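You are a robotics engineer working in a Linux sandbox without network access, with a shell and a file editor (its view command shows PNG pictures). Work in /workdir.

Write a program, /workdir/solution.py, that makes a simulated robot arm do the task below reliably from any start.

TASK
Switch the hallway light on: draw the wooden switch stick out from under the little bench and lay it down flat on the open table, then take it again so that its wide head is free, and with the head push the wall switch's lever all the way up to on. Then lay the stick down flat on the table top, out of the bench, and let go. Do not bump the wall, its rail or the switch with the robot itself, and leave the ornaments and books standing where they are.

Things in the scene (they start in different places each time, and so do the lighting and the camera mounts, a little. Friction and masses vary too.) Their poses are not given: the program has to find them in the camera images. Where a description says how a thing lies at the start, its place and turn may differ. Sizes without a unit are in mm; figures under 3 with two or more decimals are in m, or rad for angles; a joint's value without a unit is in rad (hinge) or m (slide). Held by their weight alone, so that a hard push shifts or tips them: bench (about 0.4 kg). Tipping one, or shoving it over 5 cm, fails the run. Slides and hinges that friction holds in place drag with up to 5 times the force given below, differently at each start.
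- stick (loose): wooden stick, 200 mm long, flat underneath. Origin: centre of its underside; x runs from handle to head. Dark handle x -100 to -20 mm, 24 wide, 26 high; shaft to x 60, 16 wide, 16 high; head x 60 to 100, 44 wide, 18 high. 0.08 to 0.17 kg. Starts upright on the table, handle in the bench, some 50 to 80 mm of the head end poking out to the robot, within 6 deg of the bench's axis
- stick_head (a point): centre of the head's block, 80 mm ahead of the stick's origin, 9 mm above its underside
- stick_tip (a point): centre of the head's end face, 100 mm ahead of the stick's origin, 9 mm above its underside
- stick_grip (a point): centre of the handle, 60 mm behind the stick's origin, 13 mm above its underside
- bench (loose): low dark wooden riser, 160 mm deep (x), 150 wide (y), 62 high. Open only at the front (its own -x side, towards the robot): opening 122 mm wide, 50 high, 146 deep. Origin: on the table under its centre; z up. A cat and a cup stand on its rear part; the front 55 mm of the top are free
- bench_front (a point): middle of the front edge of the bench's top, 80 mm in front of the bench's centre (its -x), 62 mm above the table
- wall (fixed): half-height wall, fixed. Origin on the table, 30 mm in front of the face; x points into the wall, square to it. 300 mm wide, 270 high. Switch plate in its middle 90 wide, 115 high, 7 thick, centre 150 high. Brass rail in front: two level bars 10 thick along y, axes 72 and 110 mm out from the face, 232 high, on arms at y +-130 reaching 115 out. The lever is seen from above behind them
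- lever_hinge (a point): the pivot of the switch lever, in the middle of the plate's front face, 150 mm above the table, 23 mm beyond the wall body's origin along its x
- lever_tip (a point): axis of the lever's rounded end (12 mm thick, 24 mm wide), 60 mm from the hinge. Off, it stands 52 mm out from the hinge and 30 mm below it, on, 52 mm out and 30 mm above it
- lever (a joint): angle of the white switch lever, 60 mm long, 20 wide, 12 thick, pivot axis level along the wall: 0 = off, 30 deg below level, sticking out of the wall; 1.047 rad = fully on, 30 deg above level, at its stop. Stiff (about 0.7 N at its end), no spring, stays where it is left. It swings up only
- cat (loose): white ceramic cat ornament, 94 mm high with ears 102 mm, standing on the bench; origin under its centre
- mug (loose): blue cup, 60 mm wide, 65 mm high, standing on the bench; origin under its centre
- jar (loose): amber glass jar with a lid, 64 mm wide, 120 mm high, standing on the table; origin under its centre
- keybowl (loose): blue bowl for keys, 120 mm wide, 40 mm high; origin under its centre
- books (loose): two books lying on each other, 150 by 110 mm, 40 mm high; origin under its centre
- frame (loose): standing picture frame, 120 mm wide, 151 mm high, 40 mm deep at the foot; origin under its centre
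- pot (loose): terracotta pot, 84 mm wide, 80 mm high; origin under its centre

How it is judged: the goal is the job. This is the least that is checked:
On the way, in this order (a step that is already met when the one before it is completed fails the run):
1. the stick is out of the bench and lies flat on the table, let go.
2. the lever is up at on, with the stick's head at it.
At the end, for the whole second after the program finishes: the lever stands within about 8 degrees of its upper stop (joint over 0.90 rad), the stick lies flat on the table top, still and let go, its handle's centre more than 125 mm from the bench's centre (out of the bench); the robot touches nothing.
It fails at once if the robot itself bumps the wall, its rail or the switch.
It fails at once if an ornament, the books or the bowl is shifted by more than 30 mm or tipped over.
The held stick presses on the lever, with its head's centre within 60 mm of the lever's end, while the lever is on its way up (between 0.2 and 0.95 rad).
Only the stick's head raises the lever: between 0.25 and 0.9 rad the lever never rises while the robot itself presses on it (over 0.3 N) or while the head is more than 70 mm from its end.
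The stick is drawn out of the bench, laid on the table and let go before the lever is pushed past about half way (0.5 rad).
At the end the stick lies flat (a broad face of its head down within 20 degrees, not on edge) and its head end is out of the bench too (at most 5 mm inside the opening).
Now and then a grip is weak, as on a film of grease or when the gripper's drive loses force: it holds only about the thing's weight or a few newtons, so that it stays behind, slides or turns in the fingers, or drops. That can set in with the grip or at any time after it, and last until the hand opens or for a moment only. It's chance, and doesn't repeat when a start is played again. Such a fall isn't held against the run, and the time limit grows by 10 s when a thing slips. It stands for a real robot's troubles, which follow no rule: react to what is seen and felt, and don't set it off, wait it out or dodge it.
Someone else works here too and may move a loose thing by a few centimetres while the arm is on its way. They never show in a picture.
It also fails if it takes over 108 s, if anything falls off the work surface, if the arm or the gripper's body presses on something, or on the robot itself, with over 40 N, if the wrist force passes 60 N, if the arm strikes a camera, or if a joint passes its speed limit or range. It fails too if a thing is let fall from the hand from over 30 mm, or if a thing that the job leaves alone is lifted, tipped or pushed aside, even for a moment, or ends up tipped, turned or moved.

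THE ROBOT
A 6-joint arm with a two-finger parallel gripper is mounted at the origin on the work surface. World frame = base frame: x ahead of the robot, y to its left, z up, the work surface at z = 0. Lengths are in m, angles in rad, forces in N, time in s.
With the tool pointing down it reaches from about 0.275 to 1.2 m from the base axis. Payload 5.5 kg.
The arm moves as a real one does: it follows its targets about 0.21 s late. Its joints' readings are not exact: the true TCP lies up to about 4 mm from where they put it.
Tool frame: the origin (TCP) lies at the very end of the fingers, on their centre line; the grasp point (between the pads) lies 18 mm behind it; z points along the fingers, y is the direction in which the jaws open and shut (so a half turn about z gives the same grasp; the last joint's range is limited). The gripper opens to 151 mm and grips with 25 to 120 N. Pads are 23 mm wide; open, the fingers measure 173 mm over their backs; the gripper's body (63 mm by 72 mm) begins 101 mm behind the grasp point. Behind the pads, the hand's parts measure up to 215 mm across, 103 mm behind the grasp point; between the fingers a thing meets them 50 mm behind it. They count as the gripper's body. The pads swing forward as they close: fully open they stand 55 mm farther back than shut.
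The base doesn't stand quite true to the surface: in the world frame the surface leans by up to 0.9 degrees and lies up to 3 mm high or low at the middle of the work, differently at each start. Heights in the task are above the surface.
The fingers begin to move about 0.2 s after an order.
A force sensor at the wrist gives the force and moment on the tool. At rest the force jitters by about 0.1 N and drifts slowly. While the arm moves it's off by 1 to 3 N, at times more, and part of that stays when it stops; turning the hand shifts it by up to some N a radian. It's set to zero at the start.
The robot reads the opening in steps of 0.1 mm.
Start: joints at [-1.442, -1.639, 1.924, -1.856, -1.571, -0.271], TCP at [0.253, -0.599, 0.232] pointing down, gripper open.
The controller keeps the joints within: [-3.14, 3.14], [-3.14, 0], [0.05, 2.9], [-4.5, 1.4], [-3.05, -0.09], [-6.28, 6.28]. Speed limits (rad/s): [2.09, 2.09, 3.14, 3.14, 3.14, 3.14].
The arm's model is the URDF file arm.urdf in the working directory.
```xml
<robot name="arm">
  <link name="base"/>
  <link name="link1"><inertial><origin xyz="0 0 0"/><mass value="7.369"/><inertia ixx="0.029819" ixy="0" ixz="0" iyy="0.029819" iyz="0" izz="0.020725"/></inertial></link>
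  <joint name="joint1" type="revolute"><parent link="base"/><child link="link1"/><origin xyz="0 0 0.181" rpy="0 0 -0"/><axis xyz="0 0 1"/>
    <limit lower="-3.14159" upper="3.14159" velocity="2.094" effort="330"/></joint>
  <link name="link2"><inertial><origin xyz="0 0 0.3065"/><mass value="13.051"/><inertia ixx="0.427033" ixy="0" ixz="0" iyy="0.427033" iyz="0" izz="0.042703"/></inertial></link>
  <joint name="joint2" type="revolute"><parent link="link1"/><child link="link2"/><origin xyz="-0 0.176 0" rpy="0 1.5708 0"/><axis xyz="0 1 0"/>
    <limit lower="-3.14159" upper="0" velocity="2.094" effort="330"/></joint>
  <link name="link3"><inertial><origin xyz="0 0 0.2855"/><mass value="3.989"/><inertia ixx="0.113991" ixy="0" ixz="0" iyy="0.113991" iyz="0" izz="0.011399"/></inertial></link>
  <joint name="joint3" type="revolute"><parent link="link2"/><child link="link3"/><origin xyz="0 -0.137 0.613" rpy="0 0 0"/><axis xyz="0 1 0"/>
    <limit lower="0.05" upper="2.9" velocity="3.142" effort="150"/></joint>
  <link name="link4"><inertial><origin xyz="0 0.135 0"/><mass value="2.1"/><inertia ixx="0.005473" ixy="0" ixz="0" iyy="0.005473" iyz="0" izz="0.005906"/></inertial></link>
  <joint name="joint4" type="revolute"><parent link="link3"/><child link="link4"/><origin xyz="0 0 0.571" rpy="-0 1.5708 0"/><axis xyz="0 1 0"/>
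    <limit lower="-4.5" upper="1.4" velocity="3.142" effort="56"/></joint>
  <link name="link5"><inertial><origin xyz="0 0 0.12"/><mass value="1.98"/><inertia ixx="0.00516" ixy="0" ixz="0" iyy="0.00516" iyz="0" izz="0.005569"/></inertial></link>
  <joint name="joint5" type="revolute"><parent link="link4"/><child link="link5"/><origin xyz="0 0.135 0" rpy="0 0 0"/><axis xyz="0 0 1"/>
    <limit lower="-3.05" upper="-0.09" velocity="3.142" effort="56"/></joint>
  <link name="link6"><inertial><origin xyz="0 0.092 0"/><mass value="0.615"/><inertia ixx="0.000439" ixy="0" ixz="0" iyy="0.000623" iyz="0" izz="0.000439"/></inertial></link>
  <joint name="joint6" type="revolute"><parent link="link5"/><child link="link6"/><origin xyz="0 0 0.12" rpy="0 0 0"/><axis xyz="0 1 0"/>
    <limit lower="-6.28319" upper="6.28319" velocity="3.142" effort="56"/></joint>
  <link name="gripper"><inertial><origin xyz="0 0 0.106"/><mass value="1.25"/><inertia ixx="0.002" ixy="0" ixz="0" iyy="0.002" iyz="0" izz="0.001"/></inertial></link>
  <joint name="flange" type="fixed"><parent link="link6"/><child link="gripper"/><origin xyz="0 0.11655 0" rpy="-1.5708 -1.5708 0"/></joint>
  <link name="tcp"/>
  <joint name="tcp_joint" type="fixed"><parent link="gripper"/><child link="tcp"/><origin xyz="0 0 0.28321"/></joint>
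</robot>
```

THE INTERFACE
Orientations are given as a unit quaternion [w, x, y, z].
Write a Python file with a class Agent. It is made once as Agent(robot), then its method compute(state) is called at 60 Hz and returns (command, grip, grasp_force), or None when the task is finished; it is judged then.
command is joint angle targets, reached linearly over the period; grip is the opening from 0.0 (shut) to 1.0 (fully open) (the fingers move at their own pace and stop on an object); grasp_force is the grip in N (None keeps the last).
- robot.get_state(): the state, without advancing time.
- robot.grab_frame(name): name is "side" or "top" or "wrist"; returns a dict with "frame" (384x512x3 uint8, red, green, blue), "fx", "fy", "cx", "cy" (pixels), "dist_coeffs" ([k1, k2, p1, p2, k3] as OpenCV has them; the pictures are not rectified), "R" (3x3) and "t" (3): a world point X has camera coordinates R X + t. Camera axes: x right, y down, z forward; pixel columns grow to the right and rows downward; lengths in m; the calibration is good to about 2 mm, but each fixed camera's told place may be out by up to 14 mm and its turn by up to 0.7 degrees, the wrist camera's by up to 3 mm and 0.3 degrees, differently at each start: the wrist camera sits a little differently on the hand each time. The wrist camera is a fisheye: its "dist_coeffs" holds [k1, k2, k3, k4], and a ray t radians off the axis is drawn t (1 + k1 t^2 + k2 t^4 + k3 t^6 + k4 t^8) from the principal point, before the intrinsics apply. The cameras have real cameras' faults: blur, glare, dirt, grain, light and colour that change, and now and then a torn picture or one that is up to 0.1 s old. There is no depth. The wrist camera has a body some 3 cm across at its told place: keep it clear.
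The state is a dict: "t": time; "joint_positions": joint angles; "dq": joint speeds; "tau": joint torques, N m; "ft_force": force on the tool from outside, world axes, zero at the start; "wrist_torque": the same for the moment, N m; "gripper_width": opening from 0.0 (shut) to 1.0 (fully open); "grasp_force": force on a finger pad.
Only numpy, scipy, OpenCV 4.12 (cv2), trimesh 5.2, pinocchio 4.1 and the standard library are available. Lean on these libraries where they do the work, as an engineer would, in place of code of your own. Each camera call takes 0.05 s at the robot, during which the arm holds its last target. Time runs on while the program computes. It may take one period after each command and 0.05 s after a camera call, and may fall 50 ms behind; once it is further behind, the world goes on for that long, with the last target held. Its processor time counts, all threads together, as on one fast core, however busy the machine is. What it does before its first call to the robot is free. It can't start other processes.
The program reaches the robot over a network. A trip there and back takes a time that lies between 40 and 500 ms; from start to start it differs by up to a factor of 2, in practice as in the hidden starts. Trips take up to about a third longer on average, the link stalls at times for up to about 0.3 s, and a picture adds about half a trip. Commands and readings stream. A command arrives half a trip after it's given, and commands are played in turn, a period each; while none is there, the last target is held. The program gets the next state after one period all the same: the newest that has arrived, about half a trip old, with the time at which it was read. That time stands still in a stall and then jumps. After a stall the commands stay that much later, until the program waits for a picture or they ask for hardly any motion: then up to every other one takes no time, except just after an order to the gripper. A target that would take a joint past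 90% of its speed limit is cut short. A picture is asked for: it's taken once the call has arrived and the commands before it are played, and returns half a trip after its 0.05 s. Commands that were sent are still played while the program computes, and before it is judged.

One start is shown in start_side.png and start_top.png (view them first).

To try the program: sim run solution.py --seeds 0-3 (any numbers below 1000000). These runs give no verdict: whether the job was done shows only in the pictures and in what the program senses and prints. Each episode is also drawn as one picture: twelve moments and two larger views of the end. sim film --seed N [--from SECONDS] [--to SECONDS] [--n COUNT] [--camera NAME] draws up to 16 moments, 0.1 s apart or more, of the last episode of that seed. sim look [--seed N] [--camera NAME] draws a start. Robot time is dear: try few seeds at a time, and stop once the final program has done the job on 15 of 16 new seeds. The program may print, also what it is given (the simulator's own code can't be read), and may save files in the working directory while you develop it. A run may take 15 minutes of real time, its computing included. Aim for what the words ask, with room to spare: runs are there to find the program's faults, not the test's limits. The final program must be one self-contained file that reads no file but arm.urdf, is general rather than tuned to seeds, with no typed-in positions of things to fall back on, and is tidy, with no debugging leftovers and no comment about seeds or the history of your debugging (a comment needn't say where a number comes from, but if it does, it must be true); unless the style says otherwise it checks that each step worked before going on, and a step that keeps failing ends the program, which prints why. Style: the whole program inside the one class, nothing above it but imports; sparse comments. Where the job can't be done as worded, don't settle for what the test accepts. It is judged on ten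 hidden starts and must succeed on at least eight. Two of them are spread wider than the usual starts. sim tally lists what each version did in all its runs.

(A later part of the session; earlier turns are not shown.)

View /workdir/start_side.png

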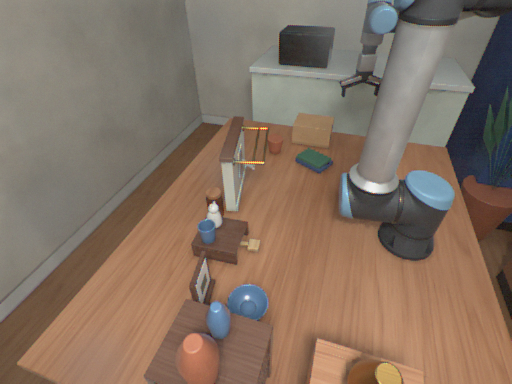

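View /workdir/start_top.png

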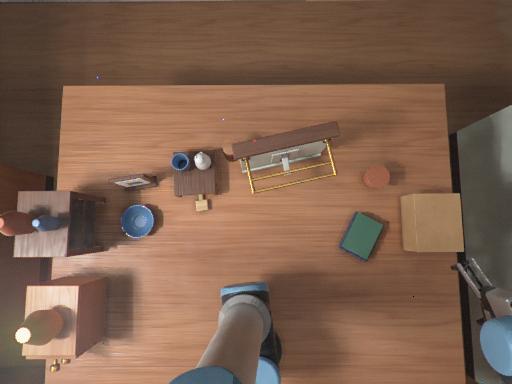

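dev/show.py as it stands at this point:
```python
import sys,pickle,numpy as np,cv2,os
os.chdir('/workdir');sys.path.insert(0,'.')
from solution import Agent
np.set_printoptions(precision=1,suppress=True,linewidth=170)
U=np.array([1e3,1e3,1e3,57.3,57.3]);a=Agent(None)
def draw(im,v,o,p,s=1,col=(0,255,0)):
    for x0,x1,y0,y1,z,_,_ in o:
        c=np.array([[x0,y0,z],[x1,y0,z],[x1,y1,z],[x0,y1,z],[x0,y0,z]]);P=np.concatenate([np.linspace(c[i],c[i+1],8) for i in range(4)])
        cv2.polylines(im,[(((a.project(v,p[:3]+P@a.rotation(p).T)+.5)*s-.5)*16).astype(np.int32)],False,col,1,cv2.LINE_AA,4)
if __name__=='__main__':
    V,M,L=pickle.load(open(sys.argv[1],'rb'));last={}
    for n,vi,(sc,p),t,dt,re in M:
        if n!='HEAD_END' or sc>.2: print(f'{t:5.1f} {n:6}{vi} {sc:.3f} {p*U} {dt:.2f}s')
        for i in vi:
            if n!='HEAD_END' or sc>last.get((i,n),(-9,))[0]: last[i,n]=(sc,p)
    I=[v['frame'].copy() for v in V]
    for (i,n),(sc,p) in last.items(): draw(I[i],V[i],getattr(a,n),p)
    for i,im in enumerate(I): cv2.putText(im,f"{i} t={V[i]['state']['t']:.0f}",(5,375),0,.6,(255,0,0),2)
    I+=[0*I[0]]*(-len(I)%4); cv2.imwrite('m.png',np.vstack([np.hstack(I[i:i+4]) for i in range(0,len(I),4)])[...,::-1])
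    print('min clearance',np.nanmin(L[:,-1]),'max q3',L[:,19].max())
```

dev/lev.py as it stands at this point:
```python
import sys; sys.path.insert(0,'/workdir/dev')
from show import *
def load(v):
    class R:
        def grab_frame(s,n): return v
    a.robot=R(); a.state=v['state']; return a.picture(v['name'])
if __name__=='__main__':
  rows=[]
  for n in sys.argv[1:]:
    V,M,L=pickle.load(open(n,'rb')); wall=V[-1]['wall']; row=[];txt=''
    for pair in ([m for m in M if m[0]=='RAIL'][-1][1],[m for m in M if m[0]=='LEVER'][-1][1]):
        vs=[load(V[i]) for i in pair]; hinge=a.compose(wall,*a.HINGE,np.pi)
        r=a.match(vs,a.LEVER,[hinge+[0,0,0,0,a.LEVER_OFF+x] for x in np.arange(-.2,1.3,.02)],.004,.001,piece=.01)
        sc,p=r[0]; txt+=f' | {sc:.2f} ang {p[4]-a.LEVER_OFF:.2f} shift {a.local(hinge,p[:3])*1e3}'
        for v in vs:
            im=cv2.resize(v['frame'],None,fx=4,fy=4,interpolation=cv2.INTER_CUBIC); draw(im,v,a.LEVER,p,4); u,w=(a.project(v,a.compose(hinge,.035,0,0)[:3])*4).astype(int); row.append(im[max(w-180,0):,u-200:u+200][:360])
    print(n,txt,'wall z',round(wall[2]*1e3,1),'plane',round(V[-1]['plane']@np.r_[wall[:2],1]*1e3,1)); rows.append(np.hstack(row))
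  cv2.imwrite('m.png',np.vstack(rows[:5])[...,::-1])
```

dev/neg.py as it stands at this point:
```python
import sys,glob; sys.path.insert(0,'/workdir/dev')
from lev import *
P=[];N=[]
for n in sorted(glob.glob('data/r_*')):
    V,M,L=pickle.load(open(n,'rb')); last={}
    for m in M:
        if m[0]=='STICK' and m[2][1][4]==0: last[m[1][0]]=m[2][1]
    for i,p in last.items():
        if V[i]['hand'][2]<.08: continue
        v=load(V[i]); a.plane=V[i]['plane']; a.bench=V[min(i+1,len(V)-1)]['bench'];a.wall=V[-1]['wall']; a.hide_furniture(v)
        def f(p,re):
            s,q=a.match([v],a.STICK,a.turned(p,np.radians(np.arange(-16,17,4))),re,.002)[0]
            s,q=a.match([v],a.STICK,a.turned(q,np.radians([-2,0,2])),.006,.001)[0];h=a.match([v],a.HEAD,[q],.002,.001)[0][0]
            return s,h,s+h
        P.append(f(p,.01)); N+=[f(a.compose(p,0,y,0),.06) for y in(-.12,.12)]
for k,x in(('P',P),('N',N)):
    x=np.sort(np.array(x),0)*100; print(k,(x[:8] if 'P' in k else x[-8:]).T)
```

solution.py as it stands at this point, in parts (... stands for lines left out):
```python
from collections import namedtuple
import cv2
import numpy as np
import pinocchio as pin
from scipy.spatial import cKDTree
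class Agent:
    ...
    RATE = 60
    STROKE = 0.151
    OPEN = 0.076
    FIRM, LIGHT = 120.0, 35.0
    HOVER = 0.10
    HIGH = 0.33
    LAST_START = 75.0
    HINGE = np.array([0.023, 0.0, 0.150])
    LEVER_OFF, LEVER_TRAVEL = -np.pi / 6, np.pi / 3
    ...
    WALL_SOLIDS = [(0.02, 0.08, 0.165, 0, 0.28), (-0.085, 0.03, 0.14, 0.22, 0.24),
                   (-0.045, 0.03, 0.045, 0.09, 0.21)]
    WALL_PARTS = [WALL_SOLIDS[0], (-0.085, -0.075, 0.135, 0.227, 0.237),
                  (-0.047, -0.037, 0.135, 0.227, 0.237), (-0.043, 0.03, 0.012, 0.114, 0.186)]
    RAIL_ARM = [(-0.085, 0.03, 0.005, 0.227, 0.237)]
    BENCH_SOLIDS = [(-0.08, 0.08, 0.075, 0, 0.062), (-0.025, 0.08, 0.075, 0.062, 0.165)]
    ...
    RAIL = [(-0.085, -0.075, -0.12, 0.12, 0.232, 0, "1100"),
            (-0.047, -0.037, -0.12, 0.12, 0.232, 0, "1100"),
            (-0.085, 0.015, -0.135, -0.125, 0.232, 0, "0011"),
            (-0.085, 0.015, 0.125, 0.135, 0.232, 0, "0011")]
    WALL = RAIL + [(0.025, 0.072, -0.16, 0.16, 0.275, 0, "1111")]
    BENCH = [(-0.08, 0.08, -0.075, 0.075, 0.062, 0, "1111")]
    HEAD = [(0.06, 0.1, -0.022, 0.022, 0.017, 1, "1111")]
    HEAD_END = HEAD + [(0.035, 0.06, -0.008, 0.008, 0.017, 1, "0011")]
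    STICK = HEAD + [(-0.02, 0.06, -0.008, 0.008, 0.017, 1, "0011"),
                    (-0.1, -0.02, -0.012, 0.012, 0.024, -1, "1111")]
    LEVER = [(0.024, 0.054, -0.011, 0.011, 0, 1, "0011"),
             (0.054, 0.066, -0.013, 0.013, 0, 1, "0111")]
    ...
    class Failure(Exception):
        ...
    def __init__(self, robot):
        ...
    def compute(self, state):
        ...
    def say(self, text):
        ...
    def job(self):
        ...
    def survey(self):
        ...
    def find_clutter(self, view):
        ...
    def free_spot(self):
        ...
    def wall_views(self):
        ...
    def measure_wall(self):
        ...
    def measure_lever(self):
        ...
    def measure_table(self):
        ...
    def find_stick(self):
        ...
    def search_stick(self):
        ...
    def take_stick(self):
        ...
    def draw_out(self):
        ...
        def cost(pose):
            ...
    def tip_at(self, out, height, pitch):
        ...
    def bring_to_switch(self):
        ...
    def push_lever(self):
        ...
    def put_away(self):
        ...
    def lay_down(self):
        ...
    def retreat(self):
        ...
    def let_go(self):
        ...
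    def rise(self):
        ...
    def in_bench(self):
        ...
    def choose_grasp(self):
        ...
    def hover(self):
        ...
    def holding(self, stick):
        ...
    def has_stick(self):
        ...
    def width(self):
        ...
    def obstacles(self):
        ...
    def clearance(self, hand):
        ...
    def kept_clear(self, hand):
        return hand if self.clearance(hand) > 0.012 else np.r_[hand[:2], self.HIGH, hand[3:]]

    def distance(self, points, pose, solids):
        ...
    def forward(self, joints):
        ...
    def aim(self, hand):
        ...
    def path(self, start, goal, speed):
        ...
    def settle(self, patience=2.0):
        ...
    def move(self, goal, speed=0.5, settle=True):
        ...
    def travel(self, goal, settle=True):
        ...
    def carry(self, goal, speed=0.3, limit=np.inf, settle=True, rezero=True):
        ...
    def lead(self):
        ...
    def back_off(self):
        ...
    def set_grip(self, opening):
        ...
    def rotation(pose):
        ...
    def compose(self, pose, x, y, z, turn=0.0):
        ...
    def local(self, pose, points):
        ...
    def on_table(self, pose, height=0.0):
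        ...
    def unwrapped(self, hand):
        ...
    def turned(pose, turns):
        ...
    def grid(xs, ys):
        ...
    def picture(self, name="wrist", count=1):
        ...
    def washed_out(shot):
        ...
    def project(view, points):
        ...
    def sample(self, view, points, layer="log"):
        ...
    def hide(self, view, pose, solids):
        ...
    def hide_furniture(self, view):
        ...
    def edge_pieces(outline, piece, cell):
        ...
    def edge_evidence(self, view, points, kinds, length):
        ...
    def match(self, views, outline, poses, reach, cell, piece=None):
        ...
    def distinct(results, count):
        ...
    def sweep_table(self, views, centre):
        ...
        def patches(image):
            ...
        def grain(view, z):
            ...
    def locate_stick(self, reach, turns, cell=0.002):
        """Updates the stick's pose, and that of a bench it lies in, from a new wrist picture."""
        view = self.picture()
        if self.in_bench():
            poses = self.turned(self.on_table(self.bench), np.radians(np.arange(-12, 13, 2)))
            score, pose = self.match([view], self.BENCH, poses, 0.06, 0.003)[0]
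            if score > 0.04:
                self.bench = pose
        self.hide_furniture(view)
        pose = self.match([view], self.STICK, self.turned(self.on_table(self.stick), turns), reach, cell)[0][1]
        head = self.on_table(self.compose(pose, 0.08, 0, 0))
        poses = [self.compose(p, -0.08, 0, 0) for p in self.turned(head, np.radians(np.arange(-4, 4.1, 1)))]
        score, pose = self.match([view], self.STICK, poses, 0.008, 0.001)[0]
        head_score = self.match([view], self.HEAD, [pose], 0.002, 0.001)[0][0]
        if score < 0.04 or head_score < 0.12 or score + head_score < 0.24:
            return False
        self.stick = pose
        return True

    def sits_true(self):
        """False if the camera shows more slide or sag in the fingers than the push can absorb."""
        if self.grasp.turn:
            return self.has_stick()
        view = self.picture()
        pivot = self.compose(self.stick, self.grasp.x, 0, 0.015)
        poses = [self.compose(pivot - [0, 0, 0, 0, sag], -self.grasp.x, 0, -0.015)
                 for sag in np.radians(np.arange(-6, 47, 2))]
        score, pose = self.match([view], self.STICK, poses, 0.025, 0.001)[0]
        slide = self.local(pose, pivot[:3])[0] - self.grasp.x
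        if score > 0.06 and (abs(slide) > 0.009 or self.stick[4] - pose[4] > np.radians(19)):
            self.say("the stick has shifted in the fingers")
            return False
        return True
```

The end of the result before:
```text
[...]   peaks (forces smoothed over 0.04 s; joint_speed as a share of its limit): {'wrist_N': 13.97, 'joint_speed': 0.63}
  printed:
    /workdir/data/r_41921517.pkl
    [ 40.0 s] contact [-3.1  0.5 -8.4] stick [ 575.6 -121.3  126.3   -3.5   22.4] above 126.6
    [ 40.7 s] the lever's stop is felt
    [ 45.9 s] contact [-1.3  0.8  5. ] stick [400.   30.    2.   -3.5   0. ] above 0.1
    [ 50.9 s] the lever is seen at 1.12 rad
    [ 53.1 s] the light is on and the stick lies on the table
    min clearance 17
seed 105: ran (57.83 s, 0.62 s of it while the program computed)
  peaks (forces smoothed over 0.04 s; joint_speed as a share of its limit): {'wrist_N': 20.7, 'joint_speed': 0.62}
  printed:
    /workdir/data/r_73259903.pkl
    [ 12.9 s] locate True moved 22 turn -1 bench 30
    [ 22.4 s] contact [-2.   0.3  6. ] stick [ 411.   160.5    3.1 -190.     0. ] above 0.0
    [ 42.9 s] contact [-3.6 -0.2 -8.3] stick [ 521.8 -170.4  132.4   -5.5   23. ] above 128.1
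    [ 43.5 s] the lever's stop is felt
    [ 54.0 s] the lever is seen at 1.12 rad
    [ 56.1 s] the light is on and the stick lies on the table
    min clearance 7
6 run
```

```bash
cd /workdir; python3 dev/show.py data/r_62771880.pkl | tail -24; python3 -c "
import cv2;m=cv2.imread('m.png');cv2.imwrite('m.png',m[384*3:])"
```

View /workdir/m.png

```text
 37.9 STICK [11] 0.202 [485.6 160.2  66.9   9.7   0.9] 0.09s
 46.8 LEVER [12, 13] 0.402 [680.6 190.4 154.7 189.7  17.3] 0.03s
 48.5 STICK [14] 0.070 [557.9 166.3   2.5   5.7   0. ] 0.03s
 48.5 STICK [14] 0.079 [558.8 165.5   3.9   2.7   0. ] 0.02s
 48.5 HEAD  [14] 0.000 [556.9 163.4   3.9   2.7   0. ] 0.00s
 50.3 STICK [15] 0.089 [555.7 163.9   2.5   1.7   0. ] 0.02s
 50.3 STICK [15] 0.086 [556.7 164.9   3.9   1.7   0. ] 0.03s
 50.3 HEAD  [15] 0.132 [556.7 163.9   3.9   1.7   0. ] 0.00s
 51.6 STICK [16] 0.097 [398.2 295.5   2.5 189.7   0. ] 0.29s
 51.6 STICK [16] 0.032 [391.3 290.   -1.7 192.7   0. ] 0.02s
 51.6 HEAD  [16] 0.000 [392.8 292.4  -1.7 192.7   0. ] 0.00s
 53.2 STICK [17] 0.081 [559.9 164.2   2.5 363.7   0. ] 0.31s
 53.2 STICK [17] 0.103 [558.8 165.    4.  361.7   0. ] 0.02s
 53.2 HEAD  [17] 0.110 [556.8 164.9   4.  361.7   0. ] 0.00s
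 55.1 STICK [18] 0.116 [553.9 163.9   2.5 363.7   0. ] 0.32s
 55.1 STICK [18] 0.073 [554.8 164.7   3.9 361.7   0. ] 0.02s
 55.1 HEAD  [18] 0.000 [552.9 162.6   3.9 361.7   0. ] 0.00s
 57.0 STICK [19] 0.104 [618.2 363.5   2.5 261.7   0. ] 0.26s
 57.0 STICK [19] 0.033 [620.6 363.2   3.2 260.7   0. ] 0.02s
 57.0 HEAD  [19] -0.002 [622.5 362.8   3.2 260.7   0. ] 0.00s
 59.2 STICK [20] 0.129 [558.  164.9   2.5  15.7   0. ] 0.25s
 59.2 STICK [20] 0.026 [558.1 164.5   3.8  16.7   0. ] 0.02s
 59.2 HEAD  [20] -0.015 [557.6 166.4   3.8  16.7   0. ] 0.00s
min clearance 0.013444812903043682 max q3 2.5687184172096353
```

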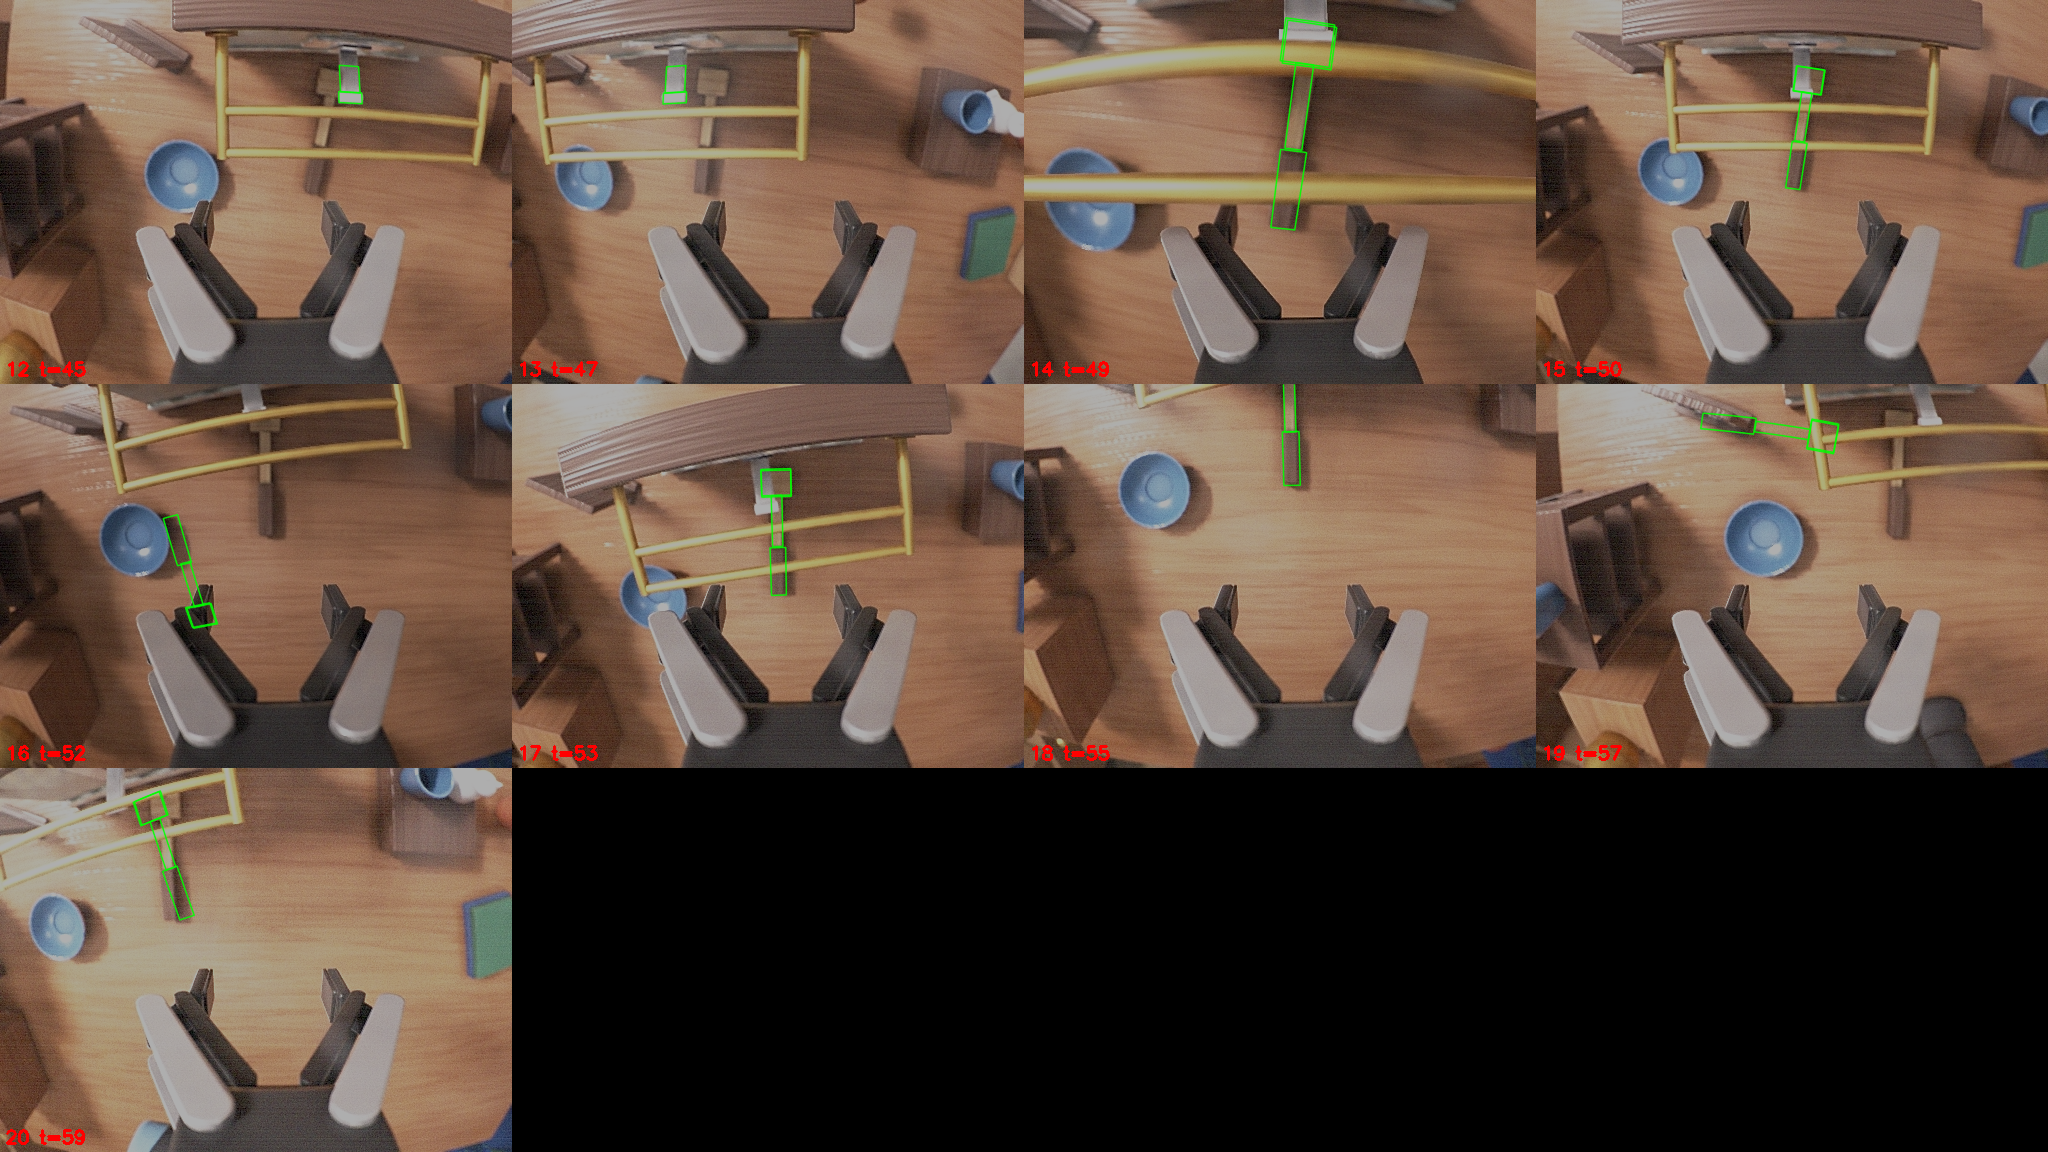

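```bash
cd /workdir; python3 - <<'E'
s=open('solution.py').read()
def R(a,b):
    global s
    assert s.count(a)==1,a
    s=s.replace(a,b)
def B(a,b,new):
    global s
    i=s.index(a);j=s.index(b,i); s=s[:i]+new+s[j:]
B("        pose = self.match([view], self.STICK, self.turned(self.on_table(self.stick), turns)","    def sits_true",'''        rough = self.match([view], self.STICK, self.turned(self.on_table(self.stick), turns), reach, cell)
        found = [self.refine_stick(view, pose) for _, pose in self.distinct(rough, 3)]
        quality, pose = max(found, key=lambda f: f[0])
        if quality > 0.15:
            self.stick = pose
        return quality > 0.15

    def refine_stick(self, view, pose):
        """(how well the visible part of a flat-lying stick fits there, its exact pose)."""
        head = self.on_table(self.compose(pose, 0.08, 0, 0))
        poses = [self.compose(p, -0.08, 0, 0) for p in self.turned(head, np.radians(np.arange(-4, 5)))]
        score, pose = self.match([view], self.STICK, poses, 0.008, 0.001)[0]
        quality = score / max(self.share_seen(view, self.STICK, pose), 0.4)
        share = self.share_seen(view, self.HEAD, pose)
        if share > 0.5:
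            quality = min(quality, self.match([view], self.HEAD, [pose], 0.002, 0.001)[0][0] / share)
        return quality, pose

    def share_seen(self, view, outline, pose):
        points = np.array([(i * 0.001, j * 0.001, z) for z, _, _, i, j in self.edge_pieces(outline, 0.005, 0.001)])
        return self.sample(view, (pose[:3] + points @ self.rotation(pose).T)[None], "seen").mean()

''')
R("if self.clearance(hand) > 0.012 else","if self.clearance(hand) > 0.02 else")
open('solution.py','w').write(s)
E
cat > dev/neg.py <<'E'
import sys,glob; sys.path.insert(0,'/workdir/dev')
from lev import *
P=[];N=[];W=[]
for n in sorted(glob.glob('data/r_*')):
    V,M,L=pickle.load(open(n,'rb')); last={}
    for m in M:
        if m[0]=='STICK' and m[2][1][4]==0 and m[2][0]>last.get(m[1][0],(-1,))[0] and m[5]<.01: last[m[1][0]]=m[2]
    if '62771880' in n: last.update({i:last[15] for i in range(12,21)})
    for i,(_,p) in last.items():
        if V[i]['hand'][2]<.08: continue
        v=load(V[i]); a.plane=V[i]['plane']; a.bench=V[min(i+1,len(V)-1)]['bench'];a.wall=V[-1]['wall']; a.hide_furniture(v)
        q=a.refine_stick(v,p)[0]; P.append((round(float(q),2),n[7:11],i))
        if '62771880' in n and i>11: print(i,round(q,2),a.share_seen(v,a.STICK,p))
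        for y in(-.12,.12):
            r=a.match([v],a.STICK,a.turned(a.compose(p,0,y,0),np.radians(np.arange(-20,21,4))),.07,.002)
            N.append((round(float(max(a.refine_stick(v,x)[0] for _,x in a.distinct(r,3))),2),n[7:11],i))
    for i in ([1,2] if '62771880' not in n else range(15,21)):
        v=load(V[i]); a.hide_furniture(v); st=V[-1]['stick'] if i>2 else np.r_[V[i]['hand'][:2]+[.03,0],0,0,0]; true=V[8]['stick'] if i<3 else st
        r=a.match([v],a.STICK,a.turned(st,np.radians(np.arange(0,360,6))),.22,.003)
        for q,x in [a.refine_stick(v,x) for _,x in a.distinct(r,3)]:
            if np.hypot(*(x-true)[:2])>.03: W.append((round(float(q),2),n[7:11],i))
            elif i>2: print('wide true',i,round(q,2))
print(sorted(P)[:20]);print(sorted(N)[-10:]);print(sorted(W)[-10:])
E
python3 dev/neg.py
```

```text
14 0.2 0.29890046
15 0.18 0.46354166
16 0.14 0.5251736
17 0.23 0.45768228
18 0.12 0.620081
19 0.1 0.5659722
20 0.16 0.69684064
12 0.22 0.38166413
13 0.26 0.49623844
wide true 15 0.19
wide true 16 0.08
wide true 17 0.23
wide true 18 0.12
wide true 20 0.04
wide true 20 0.08
[(0.1, '6277', 19), (0.12, '6277', 18), (0.14, '6277', 16), (0.15, '5814', 19), (0.16, '4595', 9), (0.16, '6277', 20), (0.17, '6541', 7), (0.18, '4595', 11), (0.18, '5814', 13), (0.18, '6277', 9), (0.18, '6277', 15), (0.19, '5814', 12), (0.19, '5814', 16), (0.19, '5814', 17), (0.2, '6277', 14), (0.21, '5050', 10), (0.21, '9288', 7), (0.22, '6277', 12), (0.22, '7495', 11), (0.22, '7495', 16)]
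[(0.05, '7495', 7), (0.06, '4019', 7), (0.06, '4595', 7), (0.06, '5814', 7), (0.06, '6733', 7), (0.07, '6277', 12), (0.07, '6754', 7), (0.07, '9288', 5), (0.08, '7032', 5), (0.09, '5050', 5)]
[(0.1, '6766', 2), (0.11, '6125', 1), (0.12, '4192', 2), (0.14, '5224', 1), (0.14, '6733', 1), (0.15, '7032', 1), (0.16, '7032', 1), (0.22, '9246', 1), (0.24, '7032', 1), (0.33, '6541', 1)]
```

```bash
cd /workdir; python3 - <<'E'
s=open('solution.py').read()
def R(a,b):
    global s
    assert s.count(a)==1,a
    s=s.replace(a,b)
R("""            quality = min(quality, self.match([view], self.HEAD, [pose], 0.002, 0.001)[0][0] / share)
""","""            head_quality = self.match([view], self.HEAD, [pose], 0.002, cell)[0][0] / share
            quality = min(head_quality, (quality + head_quality) / 2, 2 * quality)
""")
R("""        score, pose = self.match([view], self.STICK, poses, 0.008, 0.001)[0]
""","""        cell = 0.001 if (view["R"].T @ -view["t"])[2] < 0.38 else 0.002
        score, pose = self.match([view], self.STICK, poses, 0.008, cell)[0]
""")
s=s.replace("quality > 0.15","quality > 0.14")
open('solution.py','w').write(s)
d=open('dev/neg.py').read().replace("true=V[8]['stick'] if i<3","true=V[5]['stick'] if i<3").replace("a.hide_furniture(v); st=","a.bench=V[-1]['bench']; a.hide_furniture(v); st=").replace("W.append((round(float(q),2),n[7:11],i))","W.append((round(float(q),2),n[7:11],i,(x*U).round().tolist()))").replace("[:2])>.03","[:2])>.05")
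open('dev/neg.py','w').write(d)
E
python3 dev/neg.py
```

```text
14 0.2 0.29890046
15 0.18 0.46354166
16 0.13 0.5251736
17 0.21 0.45768228
18 0.16 0.620081
19 0.16 0.5659722
20 0.17 0.69684064
12 0.22 0.38166413
13 0.32 0.49623844
wide true 15 0.18
wide true 16 0.09
wide true 17 0.21
wide true 17 0.11
wide true 18 0.16
wide true 18 0.07
wide true 20 0.1
wide true 20 0.11
[(0.13, '6277', 16), (0.16, '6277', 18), (0.16, '6277', 19), (0.17, '6277', 20), (0.18, '6277', 15), (0.19, '5814', 12), (0.19, '5814', 16), (0.2, '6277', 14), (0.21, '6277', 17), (0.22, '6277', 12), (0.24, '6579', 7), (0.26, '5050', 10), (0.26, '5814', 13), (0.26, '5814', 19), (0.27, '5814', 17), (0.28, '4595', 9), (0.28, '6277', 9), (0.28, '6541', 7), (0.29, '4595', 11), (0.29, '7495', 11)]
[(0.08, '4595', 7), (0.08, '4787', 7), (0.08, '7495', 7), (0.09, '6073', 7), (0.09, '6754', 7), (0.09, '7032', 5), (0.1, '4019', 7), (0.1, '5050', 5), (0.1, '6277', 12), (0.1, '9288', 5)]
[(0.16, '6766', 2, [563.0, 169.0, -2.0, 137.0, 0.0]), (0.16, '9246', 1, [581.0, -140.0, 3.0, 222.0, 0.0]), (0.17, '6073', 1, [568.0, -109.0, -1.0, 223.0, 0.0]), (0.18, '5050', 2, [592.0, 168.0, 2.0, 132.0, 0.0]), (0.18, '5224', 1, [754.0, -483.0, -1.0, 88.0, 0.0]), (0.19, '4595', 1, [654.0, -146.0, 2.0, 148.0, 0.0]), (0.19, '6125', 1, [703.0, -8.0, -0.0, 111.0, 0.0]), (0.23, '6733', 1, [598.0, -142.0, -3.0, 198.0, 0.0]), (0.32, '6541', 1, [464.0, -91.0, 2.0, 352.0, 0.0]), (0.33, '9246', 1, [438.0, -205.0, 3.0, 5.0, 0.0])]
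```

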